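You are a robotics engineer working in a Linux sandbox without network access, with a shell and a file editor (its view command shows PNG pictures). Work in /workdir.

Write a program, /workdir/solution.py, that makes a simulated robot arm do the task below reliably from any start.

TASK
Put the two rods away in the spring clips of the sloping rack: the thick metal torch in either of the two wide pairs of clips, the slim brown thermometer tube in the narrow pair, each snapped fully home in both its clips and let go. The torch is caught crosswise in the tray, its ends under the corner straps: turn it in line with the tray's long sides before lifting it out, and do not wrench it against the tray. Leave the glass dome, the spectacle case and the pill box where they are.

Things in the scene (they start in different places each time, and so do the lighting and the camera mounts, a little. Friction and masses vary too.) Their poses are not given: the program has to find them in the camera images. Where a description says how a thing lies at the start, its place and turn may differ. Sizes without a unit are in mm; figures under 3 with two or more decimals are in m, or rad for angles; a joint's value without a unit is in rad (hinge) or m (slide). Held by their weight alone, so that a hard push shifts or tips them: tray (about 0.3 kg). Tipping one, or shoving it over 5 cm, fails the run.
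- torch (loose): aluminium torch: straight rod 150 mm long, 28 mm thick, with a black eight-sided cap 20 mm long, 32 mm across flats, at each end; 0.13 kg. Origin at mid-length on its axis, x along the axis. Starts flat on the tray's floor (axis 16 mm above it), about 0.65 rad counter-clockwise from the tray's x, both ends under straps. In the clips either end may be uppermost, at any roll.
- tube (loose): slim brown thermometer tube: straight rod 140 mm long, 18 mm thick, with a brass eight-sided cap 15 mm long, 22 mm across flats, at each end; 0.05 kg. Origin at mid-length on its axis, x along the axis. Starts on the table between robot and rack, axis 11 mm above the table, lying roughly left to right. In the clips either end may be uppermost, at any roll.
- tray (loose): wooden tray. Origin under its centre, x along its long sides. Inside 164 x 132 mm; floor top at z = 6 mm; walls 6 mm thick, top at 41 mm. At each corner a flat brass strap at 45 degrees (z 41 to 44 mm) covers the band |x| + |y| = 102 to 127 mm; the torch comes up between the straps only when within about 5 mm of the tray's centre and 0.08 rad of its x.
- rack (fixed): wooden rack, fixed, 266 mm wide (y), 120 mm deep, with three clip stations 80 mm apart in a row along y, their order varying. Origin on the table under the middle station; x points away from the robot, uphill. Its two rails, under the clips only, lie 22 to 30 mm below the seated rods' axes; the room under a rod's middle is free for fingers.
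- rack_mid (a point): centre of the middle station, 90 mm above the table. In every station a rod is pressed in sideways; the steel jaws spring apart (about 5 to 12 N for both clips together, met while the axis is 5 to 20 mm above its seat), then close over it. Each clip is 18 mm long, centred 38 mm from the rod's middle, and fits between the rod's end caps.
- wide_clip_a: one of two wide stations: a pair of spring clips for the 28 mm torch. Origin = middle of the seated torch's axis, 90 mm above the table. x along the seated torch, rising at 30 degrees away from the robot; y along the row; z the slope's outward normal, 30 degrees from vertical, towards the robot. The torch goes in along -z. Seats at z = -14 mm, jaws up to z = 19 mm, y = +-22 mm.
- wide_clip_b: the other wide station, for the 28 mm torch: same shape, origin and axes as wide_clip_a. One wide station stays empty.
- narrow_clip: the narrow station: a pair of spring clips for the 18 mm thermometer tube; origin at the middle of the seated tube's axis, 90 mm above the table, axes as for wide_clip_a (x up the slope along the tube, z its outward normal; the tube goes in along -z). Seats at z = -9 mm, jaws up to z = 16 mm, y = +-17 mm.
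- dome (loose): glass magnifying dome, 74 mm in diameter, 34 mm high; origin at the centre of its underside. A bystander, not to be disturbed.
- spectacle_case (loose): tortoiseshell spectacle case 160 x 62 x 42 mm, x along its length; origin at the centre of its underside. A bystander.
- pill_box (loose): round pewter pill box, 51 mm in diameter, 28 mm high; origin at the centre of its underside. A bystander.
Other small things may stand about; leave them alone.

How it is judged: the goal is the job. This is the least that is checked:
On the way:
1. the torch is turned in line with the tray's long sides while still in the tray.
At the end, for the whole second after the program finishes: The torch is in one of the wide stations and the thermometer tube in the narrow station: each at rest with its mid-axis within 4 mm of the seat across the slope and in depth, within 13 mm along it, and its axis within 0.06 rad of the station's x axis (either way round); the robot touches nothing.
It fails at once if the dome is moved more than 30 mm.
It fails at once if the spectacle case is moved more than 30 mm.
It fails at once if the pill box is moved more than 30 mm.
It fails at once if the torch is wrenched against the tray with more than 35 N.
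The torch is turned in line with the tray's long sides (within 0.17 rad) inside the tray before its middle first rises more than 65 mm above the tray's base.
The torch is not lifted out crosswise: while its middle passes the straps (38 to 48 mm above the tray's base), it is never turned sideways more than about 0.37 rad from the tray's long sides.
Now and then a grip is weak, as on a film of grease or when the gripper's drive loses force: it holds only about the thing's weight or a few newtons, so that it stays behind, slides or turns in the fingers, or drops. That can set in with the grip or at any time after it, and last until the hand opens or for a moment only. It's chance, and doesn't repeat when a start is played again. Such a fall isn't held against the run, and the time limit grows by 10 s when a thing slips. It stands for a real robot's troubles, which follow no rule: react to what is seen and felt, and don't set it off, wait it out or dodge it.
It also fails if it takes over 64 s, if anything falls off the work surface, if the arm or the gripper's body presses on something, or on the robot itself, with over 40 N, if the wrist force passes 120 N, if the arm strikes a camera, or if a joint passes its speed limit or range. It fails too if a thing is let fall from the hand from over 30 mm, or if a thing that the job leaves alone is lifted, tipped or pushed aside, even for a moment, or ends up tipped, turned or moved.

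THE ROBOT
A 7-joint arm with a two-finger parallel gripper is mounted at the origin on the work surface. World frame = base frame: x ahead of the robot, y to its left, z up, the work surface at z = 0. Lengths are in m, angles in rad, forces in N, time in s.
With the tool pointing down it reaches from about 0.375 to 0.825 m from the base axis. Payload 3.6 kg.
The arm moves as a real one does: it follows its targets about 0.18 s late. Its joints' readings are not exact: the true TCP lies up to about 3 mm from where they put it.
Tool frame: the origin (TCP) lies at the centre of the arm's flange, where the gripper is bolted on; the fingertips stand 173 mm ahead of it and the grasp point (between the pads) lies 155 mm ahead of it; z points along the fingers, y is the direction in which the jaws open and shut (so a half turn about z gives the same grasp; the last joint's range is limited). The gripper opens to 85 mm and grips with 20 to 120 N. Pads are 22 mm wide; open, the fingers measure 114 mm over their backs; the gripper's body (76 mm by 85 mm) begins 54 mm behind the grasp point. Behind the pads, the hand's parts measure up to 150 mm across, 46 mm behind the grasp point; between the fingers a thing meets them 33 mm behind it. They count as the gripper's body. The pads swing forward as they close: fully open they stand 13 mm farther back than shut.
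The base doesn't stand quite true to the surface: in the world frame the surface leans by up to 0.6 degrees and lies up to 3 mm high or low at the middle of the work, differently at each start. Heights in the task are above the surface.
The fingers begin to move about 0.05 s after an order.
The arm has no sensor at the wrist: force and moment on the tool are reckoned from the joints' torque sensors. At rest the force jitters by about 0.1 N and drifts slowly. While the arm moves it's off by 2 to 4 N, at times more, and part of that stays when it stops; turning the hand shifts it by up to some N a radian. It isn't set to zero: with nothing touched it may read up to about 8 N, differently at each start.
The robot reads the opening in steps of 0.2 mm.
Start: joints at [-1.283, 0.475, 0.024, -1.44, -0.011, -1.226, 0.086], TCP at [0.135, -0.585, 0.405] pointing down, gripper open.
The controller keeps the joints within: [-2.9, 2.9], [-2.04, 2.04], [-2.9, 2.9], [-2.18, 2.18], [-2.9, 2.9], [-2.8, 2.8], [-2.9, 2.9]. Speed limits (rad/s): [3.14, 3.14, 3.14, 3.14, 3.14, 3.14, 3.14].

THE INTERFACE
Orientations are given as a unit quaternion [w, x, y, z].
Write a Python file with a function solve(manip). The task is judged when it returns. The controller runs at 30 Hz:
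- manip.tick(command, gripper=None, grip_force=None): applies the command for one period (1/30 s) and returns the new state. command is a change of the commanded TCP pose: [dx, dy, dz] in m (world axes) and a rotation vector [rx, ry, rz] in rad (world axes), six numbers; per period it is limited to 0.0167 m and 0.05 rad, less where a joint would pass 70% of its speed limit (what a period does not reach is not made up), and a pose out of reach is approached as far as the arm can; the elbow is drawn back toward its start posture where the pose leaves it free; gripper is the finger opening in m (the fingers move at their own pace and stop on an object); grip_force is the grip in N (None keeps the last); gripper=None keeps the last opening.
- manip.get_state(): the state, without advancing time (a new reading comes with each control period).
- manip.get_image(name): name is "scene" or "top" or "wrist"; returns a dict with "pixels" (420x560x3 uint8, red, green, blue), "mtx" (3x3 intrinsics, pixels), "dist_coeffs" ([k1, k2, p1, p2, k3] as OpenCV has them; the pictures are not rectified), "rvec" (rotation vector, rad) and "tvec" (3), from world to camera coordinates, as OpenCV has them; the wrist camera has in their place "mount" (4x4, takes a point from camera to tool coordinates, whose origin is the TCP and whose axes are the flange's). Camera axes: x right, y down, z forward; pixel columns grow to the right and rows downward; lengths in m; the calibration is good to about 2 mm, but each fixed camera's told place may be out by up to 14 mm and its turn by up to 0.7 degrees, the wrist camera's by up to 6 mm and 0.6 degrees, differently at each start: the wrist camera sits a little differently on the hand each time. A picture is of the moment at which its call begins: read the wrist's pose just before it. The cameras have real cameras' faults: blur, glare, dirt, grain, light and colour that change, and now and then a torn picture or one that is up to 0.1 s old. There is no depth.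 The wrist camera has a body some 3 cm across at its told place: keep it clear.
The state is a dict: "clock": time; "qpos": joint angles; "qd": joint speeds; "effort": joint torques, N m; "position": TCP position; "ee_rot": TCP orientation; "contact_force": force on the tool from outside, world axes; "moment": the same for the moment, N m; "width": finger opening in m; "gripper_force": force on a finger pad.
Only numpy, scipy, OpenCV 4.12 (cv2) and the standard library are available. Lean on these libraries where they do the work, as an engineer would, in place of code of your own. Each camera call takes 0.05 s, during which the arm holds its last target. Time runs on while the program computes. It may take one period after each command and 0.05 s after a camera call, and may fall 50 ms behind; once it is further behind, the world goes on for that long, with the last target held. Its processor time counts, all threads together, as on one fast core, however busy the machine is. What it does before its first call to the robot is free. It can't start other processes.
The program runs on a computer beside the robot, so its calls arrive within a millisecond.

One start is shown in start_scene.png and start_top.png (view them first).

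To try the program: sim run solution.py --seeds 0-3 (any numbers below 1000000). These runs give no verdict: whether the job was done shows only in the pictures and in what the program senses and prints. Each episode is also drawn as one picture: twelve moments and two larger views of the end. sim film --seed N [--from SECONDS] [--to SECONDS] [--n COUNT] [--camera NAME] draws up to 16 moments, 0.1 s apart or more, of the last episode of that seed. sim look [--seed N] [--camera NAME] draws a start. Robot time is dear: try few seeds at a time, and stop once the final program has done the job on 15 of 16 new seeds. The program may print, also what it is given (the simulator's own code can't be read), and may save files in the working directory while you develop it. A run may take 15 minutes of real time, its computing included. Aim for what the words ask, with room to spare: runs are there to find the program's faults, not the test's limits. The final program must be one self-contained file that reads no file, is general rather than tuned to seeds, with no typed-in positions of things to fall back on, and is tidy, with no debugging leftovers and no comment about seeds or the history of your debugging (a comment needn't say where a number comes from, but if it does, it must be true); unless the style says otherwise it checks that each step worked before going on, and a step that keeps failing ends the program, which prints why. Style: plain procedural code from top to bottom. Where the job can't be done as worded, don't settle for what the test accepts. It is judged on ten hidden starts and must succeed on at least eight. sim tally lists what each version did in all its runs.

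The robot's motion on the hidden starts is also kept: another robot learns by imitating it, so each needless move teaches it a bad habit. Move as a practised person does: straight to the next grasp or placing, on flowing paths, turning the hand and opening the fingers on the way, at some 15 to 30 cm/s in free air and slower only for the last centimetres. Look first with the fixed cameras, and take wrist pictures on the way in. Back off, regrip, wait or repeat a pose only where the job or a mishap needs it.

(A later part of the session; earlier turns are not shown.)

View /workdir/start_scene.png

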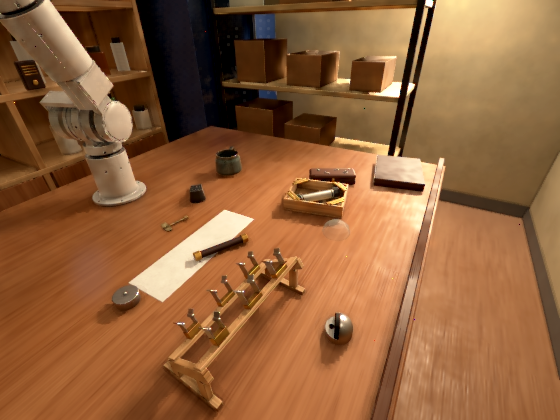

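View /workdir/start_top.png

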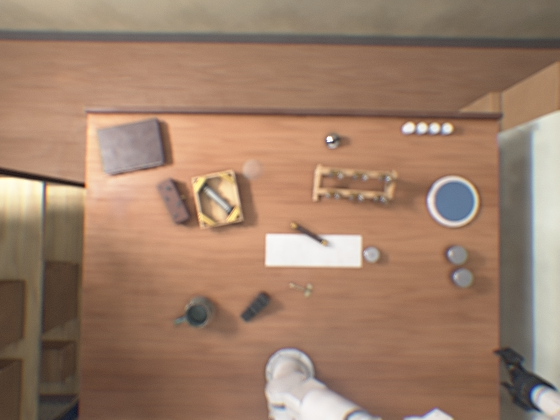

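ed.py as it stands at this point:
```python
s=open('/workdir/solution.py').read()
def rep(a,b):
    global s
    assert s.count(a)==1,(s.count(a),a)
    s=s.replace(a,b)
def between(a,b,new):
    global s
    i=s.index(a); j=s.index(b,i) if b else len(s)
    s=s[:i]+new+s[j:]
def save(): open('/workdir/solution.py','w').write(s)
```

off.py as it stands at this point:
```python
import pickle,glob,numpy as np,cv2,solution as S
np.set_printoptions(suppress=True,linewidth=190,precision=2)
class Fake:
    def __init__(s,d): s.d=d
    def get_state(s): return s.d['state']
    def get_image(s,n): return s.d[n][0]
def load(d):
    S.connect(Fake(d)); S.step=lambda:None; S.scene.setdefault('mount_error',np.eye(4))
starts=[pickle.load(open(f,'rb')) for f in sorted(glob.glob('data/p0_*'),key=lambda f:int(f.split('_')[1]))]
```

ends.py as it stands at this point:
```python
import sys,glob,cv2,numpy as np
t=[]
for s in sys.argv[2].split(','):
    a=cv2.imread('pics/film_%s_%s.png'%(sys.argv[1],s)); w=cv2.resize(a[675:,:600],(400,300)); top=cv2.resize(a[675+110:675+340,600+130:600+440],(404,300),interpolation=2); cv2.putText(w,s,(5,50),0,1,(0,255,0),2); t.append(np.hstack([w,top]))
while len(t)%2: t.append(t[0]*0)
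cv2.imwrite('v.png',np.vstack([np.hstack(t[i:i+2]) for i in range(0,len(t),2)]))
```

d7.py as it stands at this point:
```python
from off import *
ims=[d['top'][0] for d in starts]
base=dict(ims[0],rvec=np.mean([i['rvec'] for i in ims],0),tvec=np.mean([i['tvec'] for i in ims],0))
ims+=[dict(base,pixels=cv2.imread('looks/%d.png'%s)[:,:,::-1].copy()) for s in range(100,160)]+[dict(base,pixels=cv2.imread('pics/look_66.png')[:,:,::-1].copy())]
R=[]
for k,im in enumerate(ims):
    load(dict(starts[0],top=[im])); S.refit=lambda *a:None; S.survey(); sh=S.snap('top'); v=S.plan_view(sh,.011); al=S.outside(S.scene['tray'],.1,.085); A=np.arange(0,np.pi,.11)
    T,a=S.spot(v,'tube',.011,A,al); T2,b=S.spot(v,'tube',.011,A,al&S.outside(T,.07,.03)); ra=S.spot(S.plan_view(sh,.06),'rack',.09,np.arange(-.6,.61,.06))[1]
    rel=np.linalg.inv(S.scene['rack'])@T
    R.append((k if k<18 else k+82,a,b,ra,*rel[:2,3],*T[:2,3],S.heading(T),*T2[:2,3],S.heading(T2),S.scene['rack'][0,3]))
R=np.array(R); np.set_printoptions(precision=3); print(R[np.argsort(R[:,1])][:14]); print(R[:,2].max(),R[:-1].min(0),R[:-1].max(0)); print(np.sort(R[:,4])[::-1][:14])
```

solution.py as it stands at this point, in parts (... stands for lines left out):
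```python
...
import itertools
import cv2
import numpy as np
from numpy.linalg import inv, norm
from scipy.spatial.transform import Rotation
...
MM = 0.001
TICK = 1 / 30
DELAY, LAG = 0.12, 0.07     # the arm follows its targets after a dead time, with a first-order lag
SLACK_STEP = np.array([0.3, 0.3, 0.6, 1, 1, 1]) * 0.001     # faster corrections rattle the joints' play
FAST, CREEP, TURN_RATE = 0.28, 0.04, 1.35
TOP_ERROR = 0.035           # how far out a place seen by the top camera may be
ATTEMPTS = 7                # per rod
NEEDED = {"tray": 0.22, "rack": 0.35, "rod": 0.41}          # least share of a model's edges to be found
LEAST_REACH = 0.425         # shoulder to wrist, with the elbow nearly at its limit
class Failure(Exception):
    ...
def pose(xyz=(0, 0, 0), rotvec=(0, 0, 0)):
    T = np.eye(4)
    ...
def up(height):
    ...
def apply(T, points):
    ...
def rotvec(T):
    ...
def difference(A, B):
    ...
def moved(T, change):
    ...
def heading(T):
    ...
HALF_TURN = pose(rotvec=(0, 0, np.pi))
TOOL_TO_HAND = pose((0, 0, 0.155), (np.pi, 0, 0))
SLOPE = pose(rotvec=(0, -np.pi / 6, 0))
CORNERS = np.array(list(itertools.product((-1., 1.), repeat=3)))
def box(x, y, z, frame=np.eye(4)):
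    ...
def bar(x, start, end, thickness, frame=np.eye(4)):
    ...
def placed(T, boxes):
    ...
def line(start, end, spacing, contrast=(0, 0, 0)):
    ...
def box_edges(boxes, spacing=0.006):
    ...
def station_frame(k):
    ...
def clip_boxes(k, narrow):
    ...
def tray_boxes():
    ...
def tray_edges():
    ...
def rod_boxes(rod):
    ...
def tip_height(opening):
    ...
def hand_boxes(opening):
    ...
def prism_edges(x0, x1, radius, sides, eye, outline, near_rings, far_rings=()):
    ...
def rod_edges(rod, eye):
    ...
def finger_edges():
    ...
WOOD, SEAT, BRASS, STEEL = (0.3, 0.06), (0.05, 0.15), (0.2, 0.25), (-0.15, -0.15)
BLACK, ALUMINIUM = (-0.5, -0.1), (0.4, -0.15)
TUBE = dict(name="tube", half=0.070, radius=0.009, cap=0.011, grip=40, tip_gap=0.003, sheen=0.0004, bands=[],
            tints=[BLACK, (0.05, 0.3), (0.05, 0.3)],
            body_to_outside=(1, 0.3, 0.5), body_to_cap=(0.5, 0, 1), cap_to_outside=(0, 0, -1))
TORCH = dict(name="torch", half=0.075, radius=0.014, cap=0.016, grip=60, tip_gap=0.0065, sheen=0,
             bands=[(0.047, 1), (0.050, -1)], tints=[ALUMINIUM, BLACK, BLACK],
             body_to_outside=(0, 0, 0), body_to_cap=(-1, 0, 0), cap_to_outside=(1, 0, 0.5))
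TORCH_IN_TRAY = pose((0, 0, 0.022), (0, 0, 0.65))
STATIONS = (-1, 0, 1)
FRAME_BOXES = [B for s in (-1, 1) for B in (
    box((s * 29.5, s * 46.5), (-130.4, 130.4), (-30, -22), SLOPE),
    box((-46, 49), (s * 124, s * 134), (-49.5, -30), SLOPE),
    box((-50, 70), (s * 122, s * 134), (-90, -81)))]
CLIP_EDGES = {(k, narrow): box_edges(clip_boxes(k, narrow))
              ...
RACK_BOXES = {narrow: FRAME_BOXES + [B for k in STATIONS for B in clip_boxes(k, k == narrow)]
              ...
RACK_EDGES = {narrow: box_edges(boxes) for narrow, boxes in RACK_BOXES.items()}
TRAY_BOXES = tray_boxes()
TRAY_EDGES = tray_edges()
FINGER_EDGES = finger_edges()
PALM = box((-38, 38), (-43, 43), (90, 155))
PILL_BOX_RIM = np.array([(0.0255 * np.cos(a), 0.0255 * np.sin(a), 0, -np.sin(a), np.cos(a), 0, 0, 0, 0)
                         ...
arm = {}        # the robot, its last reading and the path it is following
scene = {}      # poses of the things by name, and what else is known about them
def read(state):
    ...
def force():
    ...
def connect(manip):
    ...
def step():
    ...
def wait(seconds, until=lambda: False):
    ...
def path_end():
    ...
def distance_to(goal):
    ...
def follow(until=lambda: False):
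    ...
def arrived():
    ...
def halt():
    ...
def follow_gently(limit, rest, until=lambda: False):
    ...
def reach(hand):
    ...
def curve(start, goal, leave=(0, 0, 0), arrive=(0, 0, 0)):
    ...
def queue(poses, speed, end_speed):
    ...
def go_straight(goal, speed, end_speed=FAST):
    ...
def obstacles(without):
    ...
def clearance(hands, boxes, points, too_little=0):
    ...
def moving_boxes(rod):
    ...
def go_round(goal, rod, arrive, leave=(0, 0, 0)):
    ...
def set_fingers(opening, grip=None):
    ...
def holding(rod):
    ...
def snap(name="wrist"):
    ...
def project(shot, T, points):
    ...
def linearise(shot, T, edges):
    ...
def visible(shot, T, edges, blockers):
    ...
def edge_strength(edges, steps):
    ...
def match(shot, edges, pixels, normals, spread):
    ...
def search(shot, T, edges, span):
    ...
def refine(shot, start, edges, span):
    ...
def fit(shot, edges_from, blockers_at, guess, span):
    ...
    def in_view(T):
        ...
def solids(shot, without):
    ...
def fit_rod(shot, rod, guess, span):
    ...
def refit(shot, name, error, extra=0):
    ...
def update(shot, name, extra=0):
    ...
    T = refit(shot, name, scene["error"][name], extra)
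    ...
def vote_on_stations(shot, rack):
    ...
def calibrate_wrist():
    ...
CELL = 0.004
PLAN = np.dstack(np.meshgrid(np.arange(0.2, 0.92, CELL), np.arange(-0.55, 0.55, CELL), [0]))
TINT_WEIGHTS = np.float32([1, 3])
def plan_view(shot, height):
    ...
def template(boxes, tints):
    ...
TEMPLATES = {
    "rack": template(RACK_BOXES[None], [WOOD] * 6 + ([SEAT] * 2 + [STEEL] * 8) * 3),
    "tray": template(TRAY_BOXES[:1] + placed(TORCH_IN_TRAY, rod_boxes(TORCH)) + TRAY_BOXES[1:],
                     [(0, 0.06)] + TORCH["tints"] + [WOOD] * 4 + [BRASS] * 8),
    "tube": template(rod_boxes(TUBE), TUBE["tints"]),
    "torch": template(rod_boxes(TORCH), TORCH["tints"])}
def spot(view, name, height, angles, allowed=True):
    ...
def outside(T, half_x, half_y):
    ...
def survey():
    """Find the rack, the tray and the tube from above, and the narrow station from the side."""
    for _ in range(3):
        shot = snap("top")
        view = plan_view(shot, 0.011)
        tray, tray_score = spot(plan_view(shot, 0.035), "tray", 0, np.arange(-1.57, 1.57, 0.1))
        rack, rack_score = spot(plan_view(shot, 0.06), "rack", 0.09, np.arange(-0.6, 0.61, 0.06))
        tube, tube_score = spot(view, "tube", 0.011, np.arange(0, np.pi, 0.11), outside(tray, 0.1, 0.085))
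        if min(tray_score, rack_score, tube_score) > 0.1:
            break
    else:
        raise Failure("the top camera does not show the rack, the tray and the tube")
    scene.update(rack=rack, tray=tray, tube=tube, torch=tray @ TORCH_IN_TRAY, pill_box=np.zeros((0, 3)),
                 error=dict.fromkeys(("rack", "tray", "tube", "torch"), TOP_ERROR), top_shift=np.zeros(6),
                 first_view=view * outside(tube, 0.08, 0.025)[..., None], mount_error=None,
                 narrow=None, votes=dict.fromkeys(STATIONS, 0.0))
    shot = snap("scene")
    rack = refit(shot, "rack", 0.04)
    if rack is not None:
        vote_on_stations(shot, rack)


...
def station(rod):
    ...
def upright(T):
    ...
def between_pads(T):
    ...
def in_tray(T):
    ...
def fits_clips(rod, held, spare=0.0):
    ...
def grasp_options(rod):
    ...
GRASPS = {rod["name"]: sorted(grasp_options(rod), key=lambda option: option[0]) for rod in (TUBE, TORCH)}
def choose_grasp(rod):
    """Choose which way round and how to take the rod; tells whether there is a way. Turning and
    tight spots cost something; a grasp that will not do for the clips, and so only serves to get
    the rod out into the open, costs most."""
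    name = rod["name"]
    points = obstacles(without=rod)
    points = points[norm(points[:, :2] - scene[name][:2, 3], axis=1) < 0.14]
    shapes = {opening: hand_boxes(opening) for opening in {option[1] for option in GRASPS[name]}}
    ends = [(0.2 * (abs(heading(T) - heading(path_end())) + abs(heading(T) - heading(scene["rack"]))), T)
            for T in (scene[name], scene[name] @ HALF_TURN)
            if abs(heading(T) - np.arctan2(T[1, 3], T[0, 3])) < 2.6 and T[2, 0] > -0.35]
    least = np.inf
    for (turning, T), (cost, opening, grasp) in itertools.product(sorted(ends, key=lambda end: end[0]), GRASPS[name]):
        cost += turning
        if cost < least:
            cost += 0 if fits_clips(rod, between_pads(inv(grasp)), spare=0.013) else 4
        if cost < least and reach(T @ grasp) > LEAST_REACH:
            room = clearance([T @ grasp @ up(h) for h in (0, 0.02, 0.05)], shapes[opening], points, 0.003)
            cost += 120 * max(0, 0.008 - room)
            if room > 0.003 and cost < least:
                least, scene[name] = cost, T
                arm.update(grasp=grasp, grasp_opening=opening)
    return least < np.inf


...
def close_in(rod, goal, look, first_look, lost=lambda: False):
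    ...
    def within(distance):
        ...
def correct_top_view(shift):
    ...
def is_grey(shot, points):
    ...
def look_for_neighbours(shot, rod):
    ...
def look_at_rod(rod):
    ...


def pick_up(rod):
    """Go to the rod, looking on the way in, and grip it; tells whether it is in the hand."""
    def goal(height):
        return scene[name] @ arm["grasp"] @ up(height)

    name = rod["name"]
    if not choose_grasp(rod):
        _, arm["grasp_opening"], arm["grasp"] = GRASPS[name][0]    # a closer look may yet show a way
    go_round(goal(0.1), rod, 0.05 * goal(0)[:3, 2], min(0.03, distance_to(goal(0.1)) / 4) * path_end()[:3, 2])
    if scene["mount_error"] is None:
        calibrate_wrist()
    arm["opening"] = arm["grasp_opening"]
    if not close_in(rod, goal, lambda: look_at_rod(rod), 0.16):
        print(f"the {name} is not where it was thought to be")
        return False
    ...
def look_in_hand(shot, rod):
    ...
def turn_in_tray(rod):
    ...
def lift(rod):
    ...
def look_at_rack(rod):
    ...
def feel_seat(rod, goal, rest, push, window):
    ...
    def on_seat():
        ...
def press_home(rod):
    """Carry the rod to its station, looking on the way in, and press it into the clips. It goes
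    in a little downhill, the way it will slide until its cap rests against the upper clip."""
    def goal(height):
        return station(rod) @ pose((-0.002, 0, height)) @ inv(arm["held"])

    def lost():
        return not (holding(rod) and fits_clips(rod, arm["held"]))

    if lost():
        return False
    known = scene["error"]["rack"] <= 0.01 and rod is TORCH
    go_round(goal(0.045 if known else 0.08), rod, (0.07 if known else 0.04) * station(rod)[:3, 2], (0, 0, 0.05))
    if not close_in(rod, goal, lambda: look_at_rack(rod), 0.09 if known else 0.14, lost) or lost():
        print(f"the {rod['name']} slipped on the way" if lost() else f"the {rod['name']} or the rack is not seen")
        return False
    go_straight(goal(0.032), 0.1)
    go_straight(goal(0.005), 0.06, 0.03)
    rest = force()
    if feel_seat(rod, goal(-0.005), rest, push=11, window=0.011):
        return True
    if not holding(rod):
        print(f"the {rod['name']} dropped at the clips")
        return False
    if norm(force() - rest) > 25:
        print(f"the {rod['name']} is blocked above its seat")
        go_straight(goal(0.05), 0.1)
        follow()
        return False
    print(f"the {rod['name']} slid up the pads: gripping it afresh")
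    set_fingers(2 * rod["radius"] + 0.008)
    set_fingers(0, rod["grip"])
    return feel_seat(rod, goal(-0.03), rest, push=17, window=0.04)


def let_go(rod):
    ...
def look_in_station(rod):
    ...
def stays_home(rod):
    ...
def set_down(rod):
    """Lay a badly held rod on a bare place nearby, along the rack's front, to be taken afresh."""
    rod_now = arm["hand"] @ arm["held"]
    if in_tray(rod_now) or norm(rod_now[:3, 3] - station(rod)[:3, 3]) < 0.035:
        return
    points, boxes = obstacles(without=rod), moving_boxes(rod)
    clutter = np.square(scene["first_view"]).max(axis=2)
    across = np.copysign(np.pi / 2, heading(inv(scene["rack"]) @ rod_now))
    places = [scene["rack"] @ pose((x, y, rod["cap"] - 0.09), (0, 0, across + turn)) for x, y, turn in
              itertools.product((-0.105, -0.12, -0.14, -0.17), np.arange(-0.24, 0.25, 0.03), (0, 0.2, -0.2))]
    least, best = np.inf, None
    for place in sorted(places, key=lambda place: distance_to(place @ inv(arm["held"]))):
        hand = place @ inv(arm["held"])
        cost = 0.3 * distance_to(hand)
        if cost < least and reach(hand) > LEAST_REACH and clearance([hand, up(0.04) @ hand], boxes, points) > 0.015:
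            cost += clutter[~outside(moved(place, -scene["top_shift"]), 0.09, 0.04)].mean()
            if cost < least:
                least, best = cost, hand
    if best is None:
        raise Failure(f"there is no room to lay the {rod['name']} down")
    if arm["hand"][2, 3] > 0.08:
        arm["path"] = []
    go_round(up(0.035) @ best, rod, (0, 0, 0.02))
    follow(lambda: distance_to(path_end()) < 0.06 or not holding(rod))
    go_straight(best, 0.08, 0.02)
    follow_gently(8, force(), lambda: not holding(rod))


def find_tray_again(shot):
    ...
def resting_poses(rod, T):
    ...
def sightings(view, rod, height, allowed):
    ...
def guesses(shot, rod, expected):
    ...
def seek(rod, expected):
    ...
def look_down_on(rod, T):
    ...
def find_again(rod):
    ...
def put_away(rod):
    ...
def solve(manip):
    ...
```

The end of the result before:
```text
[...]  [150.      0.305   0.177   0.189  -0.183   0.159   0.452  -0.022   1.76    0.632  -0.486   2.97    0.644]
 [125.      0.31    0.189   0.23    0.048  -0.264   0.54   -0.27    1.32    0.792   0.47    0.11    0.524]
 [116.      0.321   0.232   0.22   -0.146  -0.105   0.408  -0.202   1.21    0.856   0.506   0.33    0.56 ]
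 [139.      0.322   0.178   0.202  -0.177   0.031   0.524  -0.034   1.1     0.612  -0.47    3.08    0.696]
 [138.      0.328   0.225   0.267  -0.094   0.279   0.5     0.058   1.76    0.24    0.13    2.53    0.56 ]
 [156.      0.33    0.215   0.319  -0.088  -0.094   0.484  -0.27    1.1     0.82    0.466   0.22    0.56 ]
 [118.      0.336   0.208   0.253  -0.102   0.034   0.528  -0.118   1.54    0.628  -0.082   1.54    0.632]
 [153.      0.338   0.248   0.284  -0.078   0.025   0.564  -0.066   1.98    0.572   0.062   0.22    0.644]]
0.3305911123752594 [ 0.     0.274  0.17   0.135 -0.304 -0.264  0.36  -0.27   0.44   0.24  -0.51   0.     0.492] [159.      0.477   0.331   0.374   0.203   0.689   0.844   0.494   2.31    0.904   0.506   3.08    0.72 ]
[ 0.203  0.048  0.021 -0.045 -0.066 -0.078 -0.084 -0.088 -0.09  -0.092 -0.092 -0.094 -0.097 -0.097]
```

```bash
cd /workdir && cat > e10.py <<'E'
from ed import *
rep('''    """Find the rack, the tray and the tube from above, and the narrow station from the side."""''','''    """Find the rack, the tray and the tube from above, and the narrow station from the side. The
    tube lies roughly left to right on the robot's side of the rack, whose own shadows can look like it."""''')
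rep('''        tube, tube_score = spot(view, "tube", 0.011, np.arange(0, np.pi, 0.11), outside(tray, 0.1, 0.085))
''','''        likely = outside(tray, 0.1, 0.085) & ~outside(rack @ pose((-0.15, 0, 0)), 0.23, 0.4)
        likely = likely * np.where(outside(rack, 0.045, 0.12), 1, 0.85)
        tube, tube_score = spot(view, "tube", 0.011, np.pi / 2 + np.linspace(-1, 1, 19), likely)
''')
rep('''    name = rod["name"]
    if not choose_grasp(rod):
        _, arm["grasp_opening"], arm["grasp"] = GRASPS[name][0]    # a closer look may yet show a way
    go_round(goal(0.1), rod, 0.05 * goal(0)[:3, 2], min(0.03, distance_to(goal(0.1)) / 4) * path_end()[:3, 2])
''','''    name, above = rod["name"], 0.1
    if not choose_grasp(rod):   # a closer look, from above the rack's height, may yet show a way
        _, arm["grasp_opening"], arm["grasp"] = GRASPS[name][0]
        above = 0.15
    go_round(goal(above), rod, 0.05 * goal(0)[:3, 2], min(0.03, distance_to(goal(above)) / 4) * path_end()[:3, 2])
''')
save()
E
python e10.py; cat > d8.py <<'E'
from off import *
ims=[d['top'][0] for d in starts]
base=dict(ims[0],rvec=np.mean([i['rvec'] for i in ims],0),tvec=np.mean([i['tvec'] for i in ims],0))
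ims+=[dict(base,pixels=cv2.imread('looks/%d.png'%s)[:,:,::-1].copy()) for s in range(100,160)]+[dict(base,pixels=cv2.imread('pics/look_66.png')[:,:,::-1].copy())]
R=[]; s0=S.spot
def sp(v,n,h,A,al=True):
    T,a=s0(v,n,h,A,al)
    if n=='tube': T2,b=s0(v,n,h,A,al*S.outside(T,.07,.03)); R.append([a/b,a,*T[:2,3],S.heading(T),*T2[:2,3],S.heading(T2)])
    return T,a
S.spot=sp
for k,im in enumerate(ims):
    load(dict(starts[0],top=[im])); S.refit=lambda *a:None; S.survey(); R[-1]=[k if k<18 else k+82]+R[-1]
R=np.array(R); np.set_printoptions(precision=3); print(R[np.argsort(R[:,1])][:10]); print(R.min(0),R.max(0))
E
OMP_NUM_THREADS=1 python d8.py
```

```text
[[160.      1.03    0.182   0.484  -0.122   1.571   0.552   0.342   1.904]
 [ 11.      1.181   0.283   0.484  -0.174   1.015   0.552  -0.162   1.682]
 [  9.      1.233   0.356   0.448  -0.054   1.46    0.444   0.174   1.793]
 [120.      1.261   0.241   0.5     0.006   1.46    0.548  -0.254   1.682]
 [129.      1.31    0.245   0.548  -0.214   1.682   0.54   -0.306   1.682]
 [153.      1.432   0.337   0.56   -0.066   2.015   0.508   0.13    1.793]
 [138.      1.454   0.329   0.5     0.058   1.793   0.24    0.13    2.46 ]
 [  5.      1.538   0.401   0.528  -0.098   1.46    0.408   0.206   1.46 ]
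 [143.      1.552   0.367   0.396  -0.198   2.015   0.616  -0.13    1.682]
 [155.      1.577   0.402   0.408  -0.022   1.793   0.492  -0.058   1.46 ]]
[ 0.     1.03   0.182  0.36  -0.27   0.682  0.236 -0.506  0.571] [160.      2.742   0.472   0.56    0.07    2.349   0.704   0.342   2.571]
```

```bash
cd /workdir && md5sum solution.py; sim run solution.py --seeds 204-207 | tee out.txt; sim run solution.py --seeds 201; python ends.py $(grep -o 'film_[0-9]*' out.txt | head -1 | cut -d_ -f2) 204,205,206,207
```

View /workdir/v.png

```text
e5dff7a095a707ecfda4b6502cf64cce  solution.py
seed 204: ran (18.41 s, 0.24 s of it while the program computed)
  peaks (forces smoothed over 0.04 s; joint_speed as a share of its limit): {'wrist_N': 27.0, 'joint_speed': 0.48}
  printed:
    the tube is home
    the torch is home
seed 205: ran (18.28 s, 0.23 s of it while the program computed)
  peaks (forces smoothed over 0.04 s; joint_speed as a share of its limit): {'wrist_N': 23.36, 'joint_speed': 0.59}
  printed:
    the tube is home
    the torch is home
seed 206: ran (20.09 s, 0.26 s of it while the program computed)
  peaks (forces smoothed over 0.04 s; joint_speed as a share of its limit): {'wrist_N': 26.03, 'joint_speed': 0.56}
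  printed:
    the tube is home
    the torch slid up the pads: gripping it afresh
    the torch is home
seed 207: ran (19.71 s, 0.24 s of it while the program computed)
  peaks (forces smoothed over 0.04 s; joint_speed as a share of its limit): {'wrist_N': 26.9, 'joint_speed': 0.39}
  printed:
    the tube is home
    the torch slid up the pads: gripping it afresh
    the torch is home
seed 204 drawn, picture: /workdir/pics/film_50_204.png
seed 205 drawn, picture: /workdir/pics/film_50_205.png
seed 206 drawn, picture: /workdir/pics/film_50_206.png
seed 207 drawn, picture: /workdir/pics/film_50_207.png
4 run
seed 201: ran (21.44 s, 1.88 s of it while the program computed)
  peaks (forces smoothed over 0.04 s; joint_speed as a share of its limit): {'wrist_N': 2.08, 'joint_speed': 0.43}
  printed:
    the tube is not where it was thought to be
    Stopped: the tube cannot be found
seed 201 drawn, picture: /workdir/pics/film_51_201.png
1 run
```

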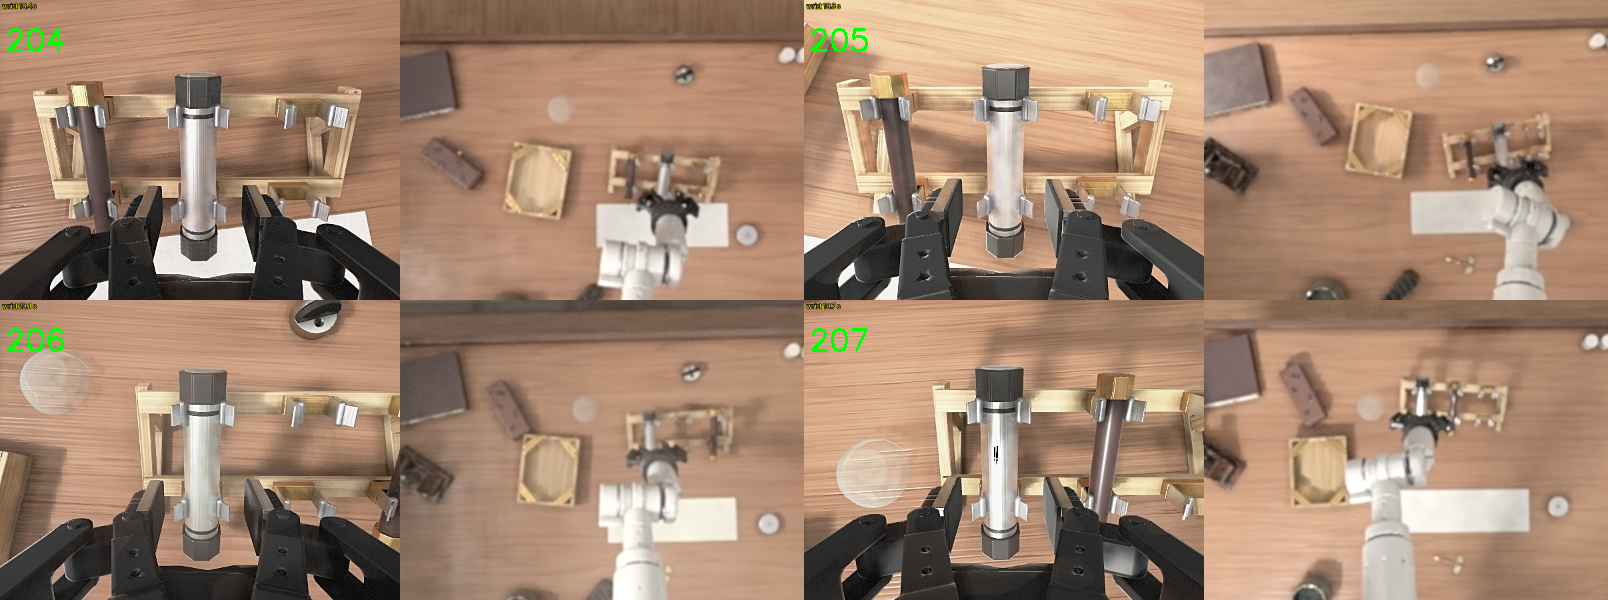

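```bash
cd /workdir && sim run dev.py --seeds 206-207 | tee out.txt; cat > p1.py <<'E'
import pickle,sys,glob,numpy as np,solution as S
from numpy.linalg import inv
np.set_printoptions(suppress=True,linewidth=220,precision=1)
for fn in sys.argv[1:]:
    d=pickle.load(open(fn,'rb')); ev=d['ev']
    for i,e in enumerate(ev):
        if e[1]!='press_home ->' or not e[2]: continue
        name=ev[i+1][2]; f=[f for f in d['fits'] if f['t']>e[0]][0]; S.scene.update(f['scene']); st=S.station(S.TUBE if name=='tube' else S.TORCH)
        L=[l for l in d['log'] if e[0]-2.6<l[0]['clock']<e[0]+.25]; z=[];F=[];g=[]
        for l in L: S.arm['forces']=[]; S.read(l[0]); z.append((inv(st)@S.arm['hand'])[2,3]*1e3); F.append(st[:3,2]@l[0]['contact_force']); g.append(l[0]['gripper_force'])
        z,F=np.array(z),np.array(F); r=[f for f in d['fits'] if f['t']<e[0] and f['who']=='fit_rod:'+name][-1]; h=(inv(r['hand'])@r['T']); hz=(h[2,3]*h[2,2]+h[0,3]*h[0,2])*1e3
        rest=np.median(F[(z+hz>25)&(z+hz<70)]); k=np.argmax((F-rest>11)&(z+hz<8))
        print(fn[7:-4],name,'rest %.1f seat at %.1f deepest %.1f peak %.0f mingrip %.0f'%(rest,z[k]+hz,(z+hz).min(),(F-rest).max(),min(np.array(g)[:k+1])))
        if len(sys.argv)<4: print(np.c_[z+hz,F-rest,g][-60::2].T)
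E
python p1.py $(grep -o 'log [0-9]*' out.txt | sed 's/log \(.*\)/data\/r_\1.pkl/'); python p1.py data/r_*.pkl
```

```text
seed 206: ran (19.42 s, 0.23 s of it while the program computed)
  peaks (forces smoothed over 0.04 s; joint_speed as a share of its limit): {'wrist_N': 29.81, 'joint_speed': 0.56}
  printed:
    the tube is home
    the torch is home
    log 25661 clock 18.1 votes {-1: -0.03, 0: -0.57, 1: -0.52}
seed 207: ran (19.6 s, 0.13 s of it while the program computed)
  peaks (forces smoothed over 0.04 s; joint_speed as a share of its limit): {'wrist_N': 28.29, 'joint_speed': 0.39}
  printed:
    the tube is home
    the torch slid up the pads: gripping it afresh
    the torch is home
    log 18525 clock 18.3 votes {-1: -0.62, 0: 0.21, 1: -0.59}
seed 206 drawn, picture: /workdir/pics/film_53_206.png
seed 207 drawn, picture: /workdir/pics/film_53_207.png
2 run
25661 tube rest -0.7 seat at -1.5 deepest -3.8 peak 28 mingrip 39
[[99.4 98.2 95.8 91.4 85.2 72.6 66.6 60.3 53.9 47.6 41.6 36.2 31.2 26.8 22.8 18.9 15.3 12.3  9.8  7.4  5.2  3.4  1.8  0.5 -0.6 -1.4 -1.6 -1.8 -3.1 -3.7]
 [ 0.7  0.1 -0.5 -0.3 -0.3 -0.2 -1.3  0.8  0.7 -2.  -0.4  0.8  1.1 -0.5  0.2  1.9  0.7  4.4  4.9  3.6  0.  -1.2 -1.4 -2.  -2.1 10.6 23.6 11.7  0.1 -1. ]
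 [39.  39.  39.  39.  39.  39.  39.  39.  39.  39.  39.  39.  39.  39.  39.  39.  39.  39.4 39.6 39.4 39.2 39.1 39.  39.  39.  40.1 41.4  4.9  0.   0. ]]
25661 torch rest -1.5 seat at -1.2 deepest -2.7 peak 30 mingrip 59
[[75.5 75.9 75.1 73.3 69.5 64.8 60.6 55.1 49.3 44.  39.  34.2 29.7 25.8 22.  18.5 15.5 12.4  9.5  7.   4.9  3.3  1.9  0.7 -0.3 -1.2 -1.3 -1.5 -2.6 -2.7]
 [-1.8 -1.3 -2.  -0.5  0.8  0.2  0.2  1.8 -1.4 -0.5  0.  -0.6 -1.2 -1.3  0.1  2.4  5.2  4.4  1.5 -2.4 -2.1 -0.9 -1.5 -2.8 -2.5 11.  24.5 16.   1.4  2.3]
 [59.3 59.3 59.3 59.3 59.3 59.3 59.3 59.3 59.3 59.3 59.3 59.3 59.3 59.3 59.3 59.6 59.9 59.7 59.6 59.4 59.3 59.2 59.2 59.2 59.3 60.6 62.  13.   0.   0. ]]
18525 tube rest 0.1 seat at -0.8 deepest -2.4 peak 29 mingrip 40
[[100.1  96.1  95.1  93.1  88.4  81.5  67.3  60.8  54.4  48.2  42.6  37.5  32.8  28.5  24.5  20.6  17.   13.7  11.    8.5   6.1   4.1   2.4   1.   -0.2  -0.8  -1.   -1.1  -2.4  -2.4]
 [  0.1  -1.4   1.    1.2   0.1   2.1   0.9  -0.5  -0.2   1.   -0.3   1.   -0.8  -0.6  -0.6   1.    1.1   3.    6.3   5.4   3.2   0.9   0.2  -1.8  -1.4  11.3  24.8  14.8  -0.9  -0.8]
 [ 39.9  39.9  39.9  39.9  39.9  39.9  39.9  39.9  39.9  39.9  39.9  39.9  39.9  39.9  39.9  39.9  39.9  40.3  40.5  40.3  40.2  40.   39.8  39.8  39.8  41.   42.4   6.5   0.    0. ]]
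18525 torch rest -0.8 seat at -4.6 deepest -6.0 peak 31 mingrip 0
[[27.6 23.8 20.1 16.6 13.7 10.9  8.3  6.   4.   2.4  1.1 -0.  -0.9 -1.9 -2.9 -3.8 -4.4 -4.7 -4.7 -4.7 -4.5 -4.5 -4.5 -4.5 -4.5 -4.6 -4.7 -4.9 -6.  -6. ]
 [-0.3 -0.8  0.8  2.   6.2  5.6  5.   4.6  2.5  1.6  0.4  1.3  0.8  0.9  0.5  1.9  1.4 -0.   0.6  0.5  8.9 11.8 11.3 11.4 11.7 15.  25.5 19.1  0.8  1. ]
 [59.1 59.1 59.1 59.1 59.7 59.7 59.7 59.5 59.4 59.3 12.4 10.5 10.2 10.1 10.1 10.1 10.2  0.   0.   0.  60.9 59.8 59.8 59.8 59.8 60.1 61.1 13.5  0.   0. ]]
14856 tube rest 0.9 seat at -0.4 deepest -2.4 peak 31 mingrip 40
14856 torch rest 1.4 seat at -2.5 deepest -3.5 peak 26 mingrip 20
15617 tube rest -0.1 seat at -4.3 deepest -6.0 peak 30 mingrip 40
15617 torch rest -0.7 seat at -3.7 deepest -5.3 peak 20 mingrip 59
17750 tube rest 0.7 seat at -2.9 deepest -3.8 peak 25 mingrip 41
17750 torch rest 0.5 seat at -2.7 deepest -3.5 peak 24 mingrip 59
17754 tube rest -1.9 seat at 79.5 deepest -9.9 peak 6 mingrip 43
17754 torch rest -3.0 seat at -0.6 deepest -2.7 peak 34 mingrip 9
18525 tube rest 0.1 seat at -0.8 deepest -2.4 peak 29 mingrip 40
18525 torch rest -0.8 seat at -4.6 deepest -6.0 peak 31 mingrip 0
18711 tube rest -0.5 seat at -0.6 deepest -3.5 peak 26 mingrip 40
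18711 torch rest -1.2 seat at 4.6 deepest -64.2 peak 27 mingrip 12
19538 tube rest -0.4 seat at -2.4 deepest -4.2 peak 29 mingrip 40
19538 torch rest -1.1 seat at -2.3 deepest -3.6 peak 32 mingrip 59
25661 tube rest -0.7 seat at -1.5 deepest -3.8 peak 28 mingrip 39
25661 torch rest -1.5 seat at -1.2 deepest -2.7 peak 30 mingrip 59
27312 tube rest 0.3 seat at -0.6 deepest -1.9 peak 27 mingrip 40
27312 torch rest -0.3 seat at -1.7 deepest -2.7 peak 24 mingrip 59
28004 tube rest 1.4 seat at -1.7 deepest -3.5 peak 24 mingrip 40
28004 torch rest 1.1 seat at 0.8 deepest -17.0 peak 31 mingrip 60
30223 tube rest 1.3 seat at 67.9 deepest -1.2 peak 5 mingrip 0
30223 torch rest nan seat at 15.4 deepest -26.0 peak nan mingrip 0
34490 tube rest 3.5 seat at -2.1 deepest -3.4 peak 30 mingrip 0
34490 torch rest 2.0 seat at -0.1 deepest -1.1 peak 26 mingrip 59
415 tube rest -3.4 seat at 2.8 deepest -9.1 peak 30 mingrip 5
415 torch rest -3.3 seat at -2.7 deepest -4.9 peak 25 mingrip 59
44751 tube rest 1.5 seat at 0.9 deepest -1.6 peak 53 mingrip 40
44751 torch rest 0.4 seat at -0.5 deepest -2.3 peak 33 mingrip 59
4646 tube rest nan seat at -3.2 deepest -78.3 peak nan mingrip 40
4646 torch rest nan seat at -0.1 deepest -82.7 peak nan mingrip 59
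49083 tube rest 4.1 seat at 1.2 deepest -1.9 peak 21 mingrip 40
49083 torch rest 3.4 seat at -1.8 deepest -56.9 peak 29 mingrip 59
58498 tube rest -0.8 seat at 0.6 deepest -2.1 peak 30 mingrip 40
58498 torch rest 0.5 seat at 7.6 deepest 4.8 peak 14 mingrip 0
6102 tube rest -1.5 seat at 2.4 deepest 0.4 peak 31 mingrip 40
6102 torch rest -2.6 seat at -0.4 deepest -1.6 peak 27 mingrip 59
61432 tube rest 1.2 seat at 1.9 deepest -3.3 peak 37 mingrip 40
61432 torch rest 1.5 seat at 3.9 deepest 0.3 peak 13 mingrip 0
61432 torch rest -0.1 seat at -2.7 deepest -3.5 peak 19 mingrip 0
numpy/_core/fromnumeric.py:3860: RuntimeWarning: Mean of empty slice.
  return _methods._mean(a, axis=axis, dtype=dtype,
numpy/_core/_methods.py:144: RuntimeWarning: invalid value encountered in scalar divide
  ret = ret.dtype.type(ret / rcount)
```

```bash
cd /workdir && cat > e11.py <<'E'
from ed import *
rep('goal(-0.005), rest, push=11, window=0.011','goal(-0.008), rest, push=11, window=0.014')
rep('goal(-0.03), rest, push=17, window=0.04','goal(-0.033), rest, push=17, window=0.04')
rep('''station(rod)[:3, 3]) < 0.035:
        return
''','''station(rod)[:3, 3]) < 0.04:
        return
''')
save()
E
python e11.py; md5sum solution.py; cat > fin.sh <<'E'
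#!/bin/bash
sim run solution.py --seeds $1-$2 | tee out.txt | grep -v drawn; python ends.py $(grep -o 'film_[0-9]*' out.txt | head -1 | cut -d_ -f2) $(seq -s, $1 $2)
E
chmod +x fin.sh; ./fin.sh 208 211
```

View /workdir/v.png

```text
d79e200b56e0f93a2d229828e922a03c  solution.py
seed 208: ran (21.81 s, 0.24 s of it while the program computed)
  peaks (forces smoothed over 0.04 s; joint_speed as a share of its limit): {'wrist_N': 32.58, 'joint_speed': 0.46}
  printed:
    the tube slipped on the way
    the tube is home
    the torch is home
seed 209: ran (18.18 s, 0.25 s of it while the program computed)
  peaks (forces smoothed over 0.04 s; joint_speed as a share of its limit): {'wrist_N': 27.43, 'joint_speed': 0.32}
  printed:
    the tube is home
    the torch is home
seed 210: ran (18.72 s, 0.22 s of it while the program computed)
  peaks (forces smoothed over 0.04 s; joint_speed as a share of its limit): {'wrist_N': 24.62, 'joint_speed': 0.31}
  printed:
    the tube is home
    the torch is home
seed 211: ran (18.84 s, 0.26 s of it while the program computed)
  peaks (forces smoothed over 0.04 s; joint_speed as a share of its limit): {'wrist_N': 27.89, 'joint_speed': 0.45}
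  printed:
    the tube is home
    the torch is home
4 run
```

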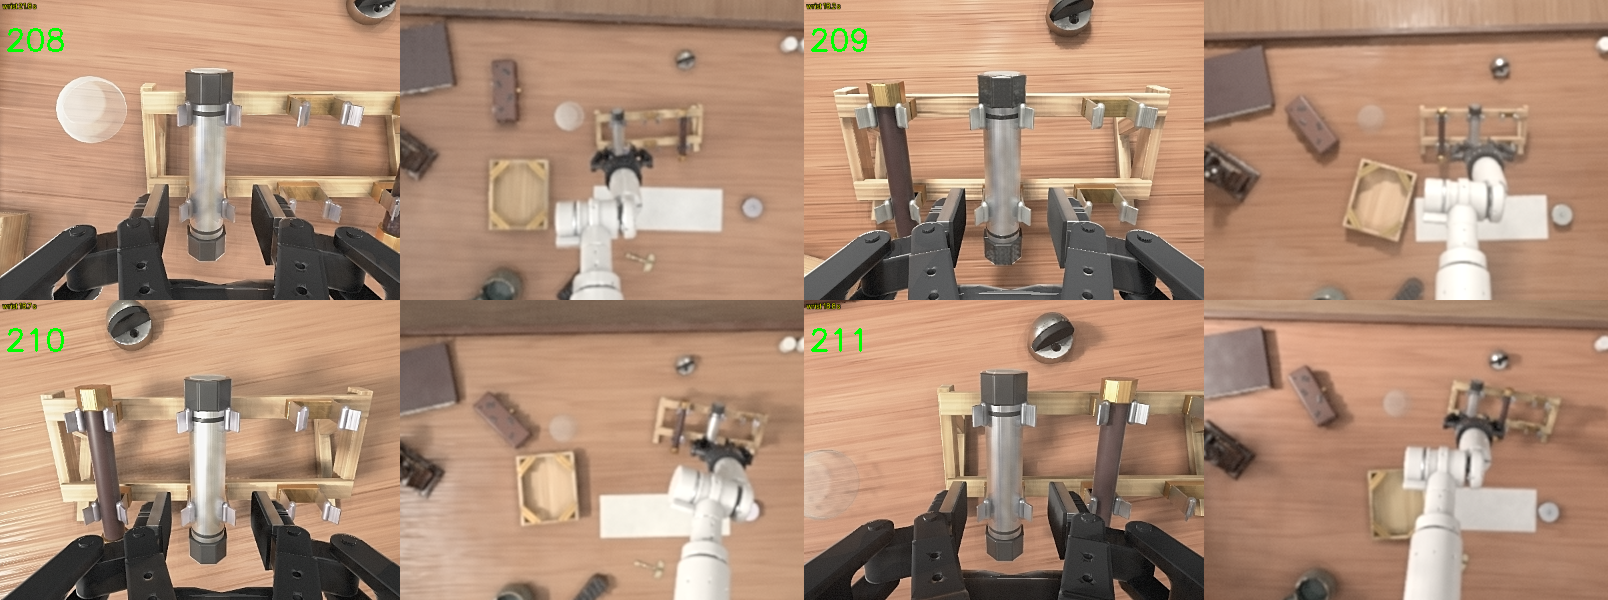

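```bash
cd /workdir && ./fin.sh 212 215
```

View /workdir/v.png

```text
seed 212: ran (18.77 s, 0.23 s of it while the program computed)
  peaks (forces smoothed over 0.04 s; joint_speed as a share of its limit): {'wrist_N': 28.1, 'joint_speed': 0.41}
  printed:
    the tube is home
    the torch is home
seed 213: ran (18.24 s, 0.21 s of it while the program computed)
  peaks (forces smoothed over 0.04 s; joint_speed as a share of its limit): {'wrist_N': 30.33, 'joint_speed': 0.4}
  printed:
    the tube is home
    the torch is home
seed 214: ran (19.15 s, 0.12 s of it while the program computed)
  peaks (forces smoothed over 0.04 s; joint_speed as a share of its limit): {'wrist_N': 29.32, 'joint_speed': 0.68}
  printed:
    the tube is home
    the torch is home
seed 215: ran (18.38 s, 0.25 s of it while the program computed)
  peaks (forces smoothed over 0.04 s; joint_speed as a share of its limit): {'wrist_N': 30.91, 'joint_speed': 0.49}
  printed:
    the tube is home
    the torch is home
4 run
```

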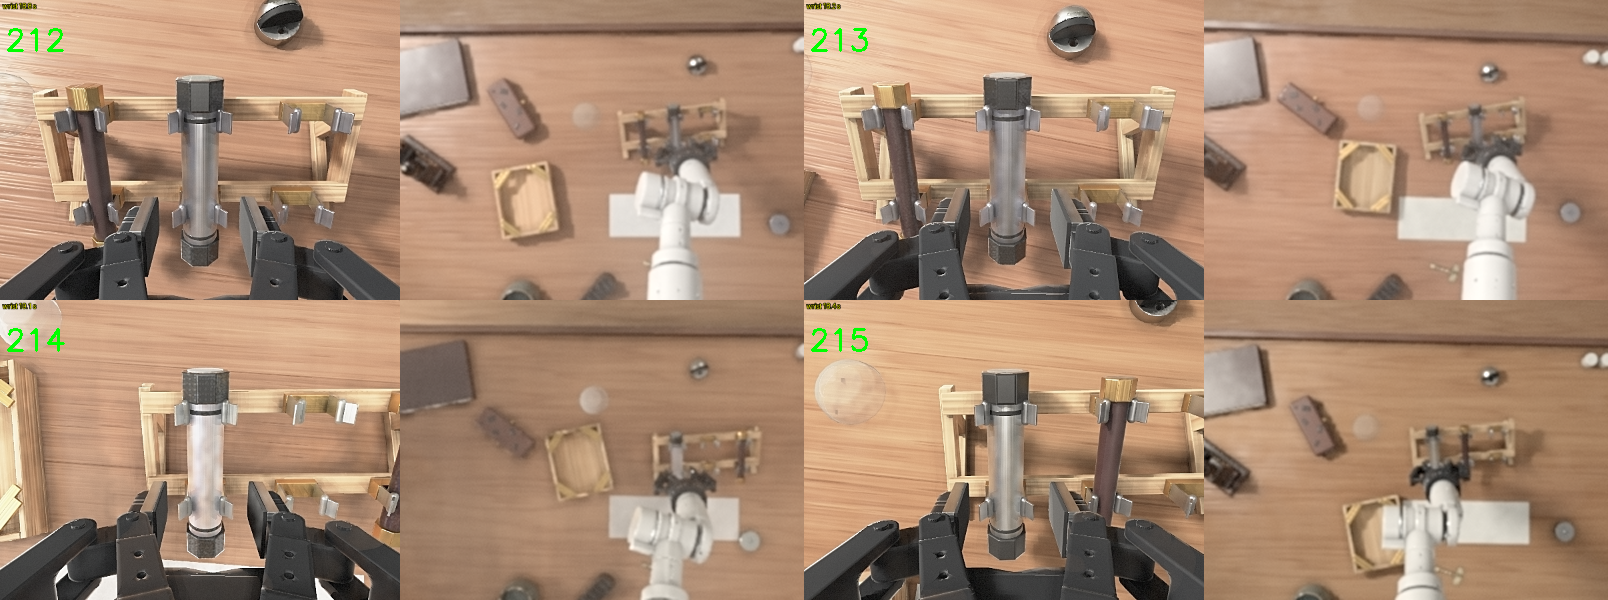

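```bash
cd /workdir && ./fin.sh 216 219
```

View /workdir/v.png

```text
seed 216: ran (18.72 s, 0.25 s of it while the program computed)
  peaks (forces smoothed over 0.04 s; joint_speed as a share of its limit): {'wrist_N': 31.25, 'joint_speed': 0.28}
  printed:
    the tube is home
    the torch is home
seed 217: ran (18.55 s, 0.28 s of it while the program computed)
  peaks (forces smoothed over 0.04 s; joint_speed as a share of its limit): {'wrist_N': 32.11, 'joint_speed': 0.55}
  printed:
    the tube is home
    the torch is home
seed 218: ran (19.88 s, 0.25 s of it while the program computed)
  peaks (forces smoothed over 0.04 s; joint_speed as a share of its limit): {'wrist_N': 29.24, 'joint_speed': 0.63}
  printed:
    the tube is home
    the torch is home
seed 219: ran (19.38 s, 0.13 s of it while the program computed)
  peaks (forces smoothed over 0.04 s; joint_speed as a share of its limit): {'wrist_N': 25.33, 'joint_speed': 0.58}
  printed:
    the tube is home
    the torch is home
4 run
```

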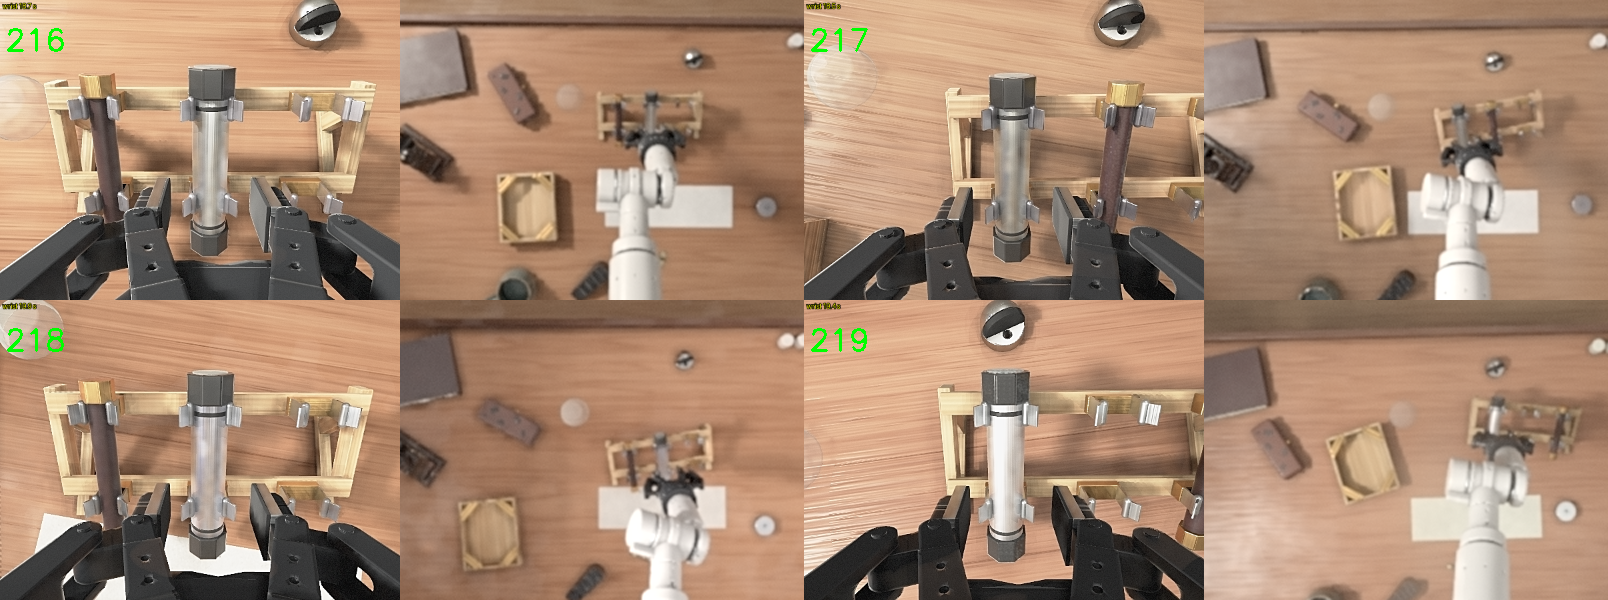

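```bash
cd /workdir && ./fin.sh 220 223; sim tally; md5sum solution.py; awk 'length>120' solution.py; grep -n "open(\|^import\|^from\|print(" solution.py
```

View /workdir/v.png

```text
seed 220: ran (19.17 s, 0.25 s of it while the program computed)
  peaks (forces smoothed over 0.04 s; joint_speed as a share of its limit): {'wrist_N': 26.72, 'joint_speed': 0.63}
  printed:
    the tube is home
    the torch is home
seed 221: ran (18.38 s, 0.13 s of it while the program computed)
  peaks (forces smoothed over 0.04 s; joint_speed as a share of its limit): {'wrist_N': 26.33, 'joint_speed': 0.46}
  printed:
    the tube is home
    the torch is home
seed 222: ran (19.76 s, 0.14 s of it while the program computed)
  peaks (forces smoothed over 0.04 s; joint_speed as a share of its limit): {'wrist_N': 25.97, 'joint_speed': 0.5}
  printed:
    the tube is home
    the torch is home
seed 223: ran (18.67 s, 0.18 s of it while the program computed)
  peaks (forces smoothed over 0.04 s; joint_speed as a share of its limit): {'wrist_N': 30.25, 'joint_speed': 0.57}
  printed:
    the tube is home
    the torch is home
4 run
version 1, probe0.py: 2 runs, on seeds 0-1; peak wrist force 0 N, highest fall 0 mm, largest shift of a thing to be left alone 0 mm
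version 2, probe1.py: 2 runs, on seeds 0-1; peak wrist force 3 N, highest fall 0 mm, largest shift of a thing to be left alone 0 mm
version 3, probe0.py: 16 runs, on seeds 2-17; peak wrist force 0 N, highest fall 0 mm, largest shift of a thing to be left alone 0 mm
version 4, dev.py: 1 runs, on seeds 1; peak wrist force 26 N, highest fall 0 mm, largest shift of a thing to be left alone 0 mm
version 5, dev.py: 4 runs, on seeds 0,7,134,153; peak wrist force 57 N, highest fall 0 mm, largest shift of a thing to be left alone 0 mm
version 6, dev.py: 10 runs, on seeds 7,20-26,153; peak wrist force 30 N, highest fall 0 mm, largest shift of a thing to be left alone 0 mm
version 7, dev.py: 9 runs, on seeds 25,27-31,206-207; peak wrist force 76 N, highest fall 71 mm, largest shift of a thing to be left alone 0 mm
version 8, solution.py: 4 runs, on seeds 200-203; peak wrist force 28 N, highest fall 0 mm, largest shift of a thing to be left alone 0 mm
version 9, solution.py: 5 runs, on seeds 201,204-207; peak wrist force 27 N, highest fall 0 mm, largest shift of a thing to be left alone 0 mm
version 10, solution.py as it stands: 16 runs, on seeds 208-223; peak wrist force 33 N, highest fall 0 mm, largest shift of a thing to be left alone 0 mm
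d79e200b56e0f93a2d229828e922a03c  solution.py
10:import itertools
12:import cv2
13:import numpy as np
14:from numpy.linalg import inv, norm
15:from scipy.spatial.transform import Rotation
882:        print(f"the {name} is not where it was thought to be")
891:        print(f"the hand did not get down to the {name}")
895:        print(f"the fingers missed the {name}")
926:            print("the torch jammed or slipped in the tray")
933:    print("the torch would not come in line with the tray")
996:        print(f"the {rod['name']} slipped on the way" if lost() else f"the {rod['name']} or the rack is not seen")
1004:        print(f"the {rod['name']} dropped at the clips")
1007:        print(f"the {rod['name']} is blocked above its seat")
1011:    print(f"the {rod['name']} slid up the pads: gripping it afresh")
1051:    print(f"the {rod['name']} is not home")
1210:            print(f"the {rod['name']} is home")
1213:        print("Stopped:", why)
```

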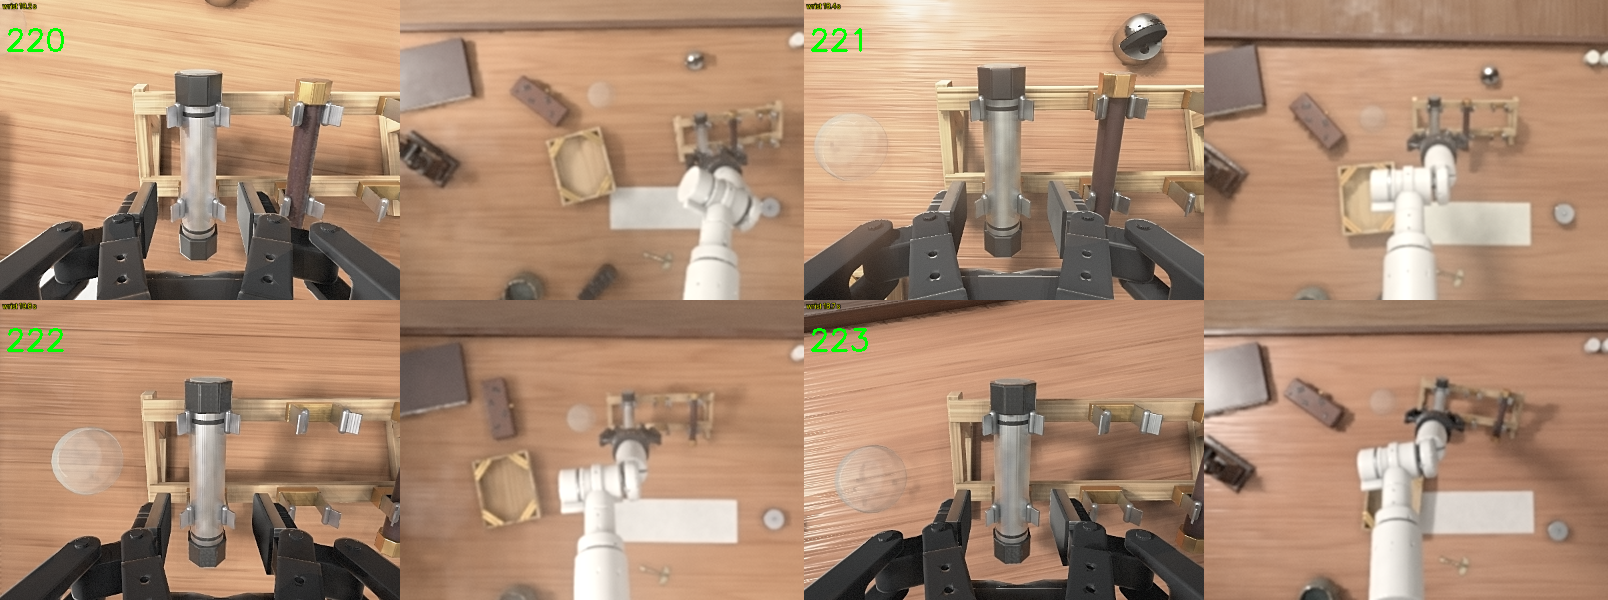

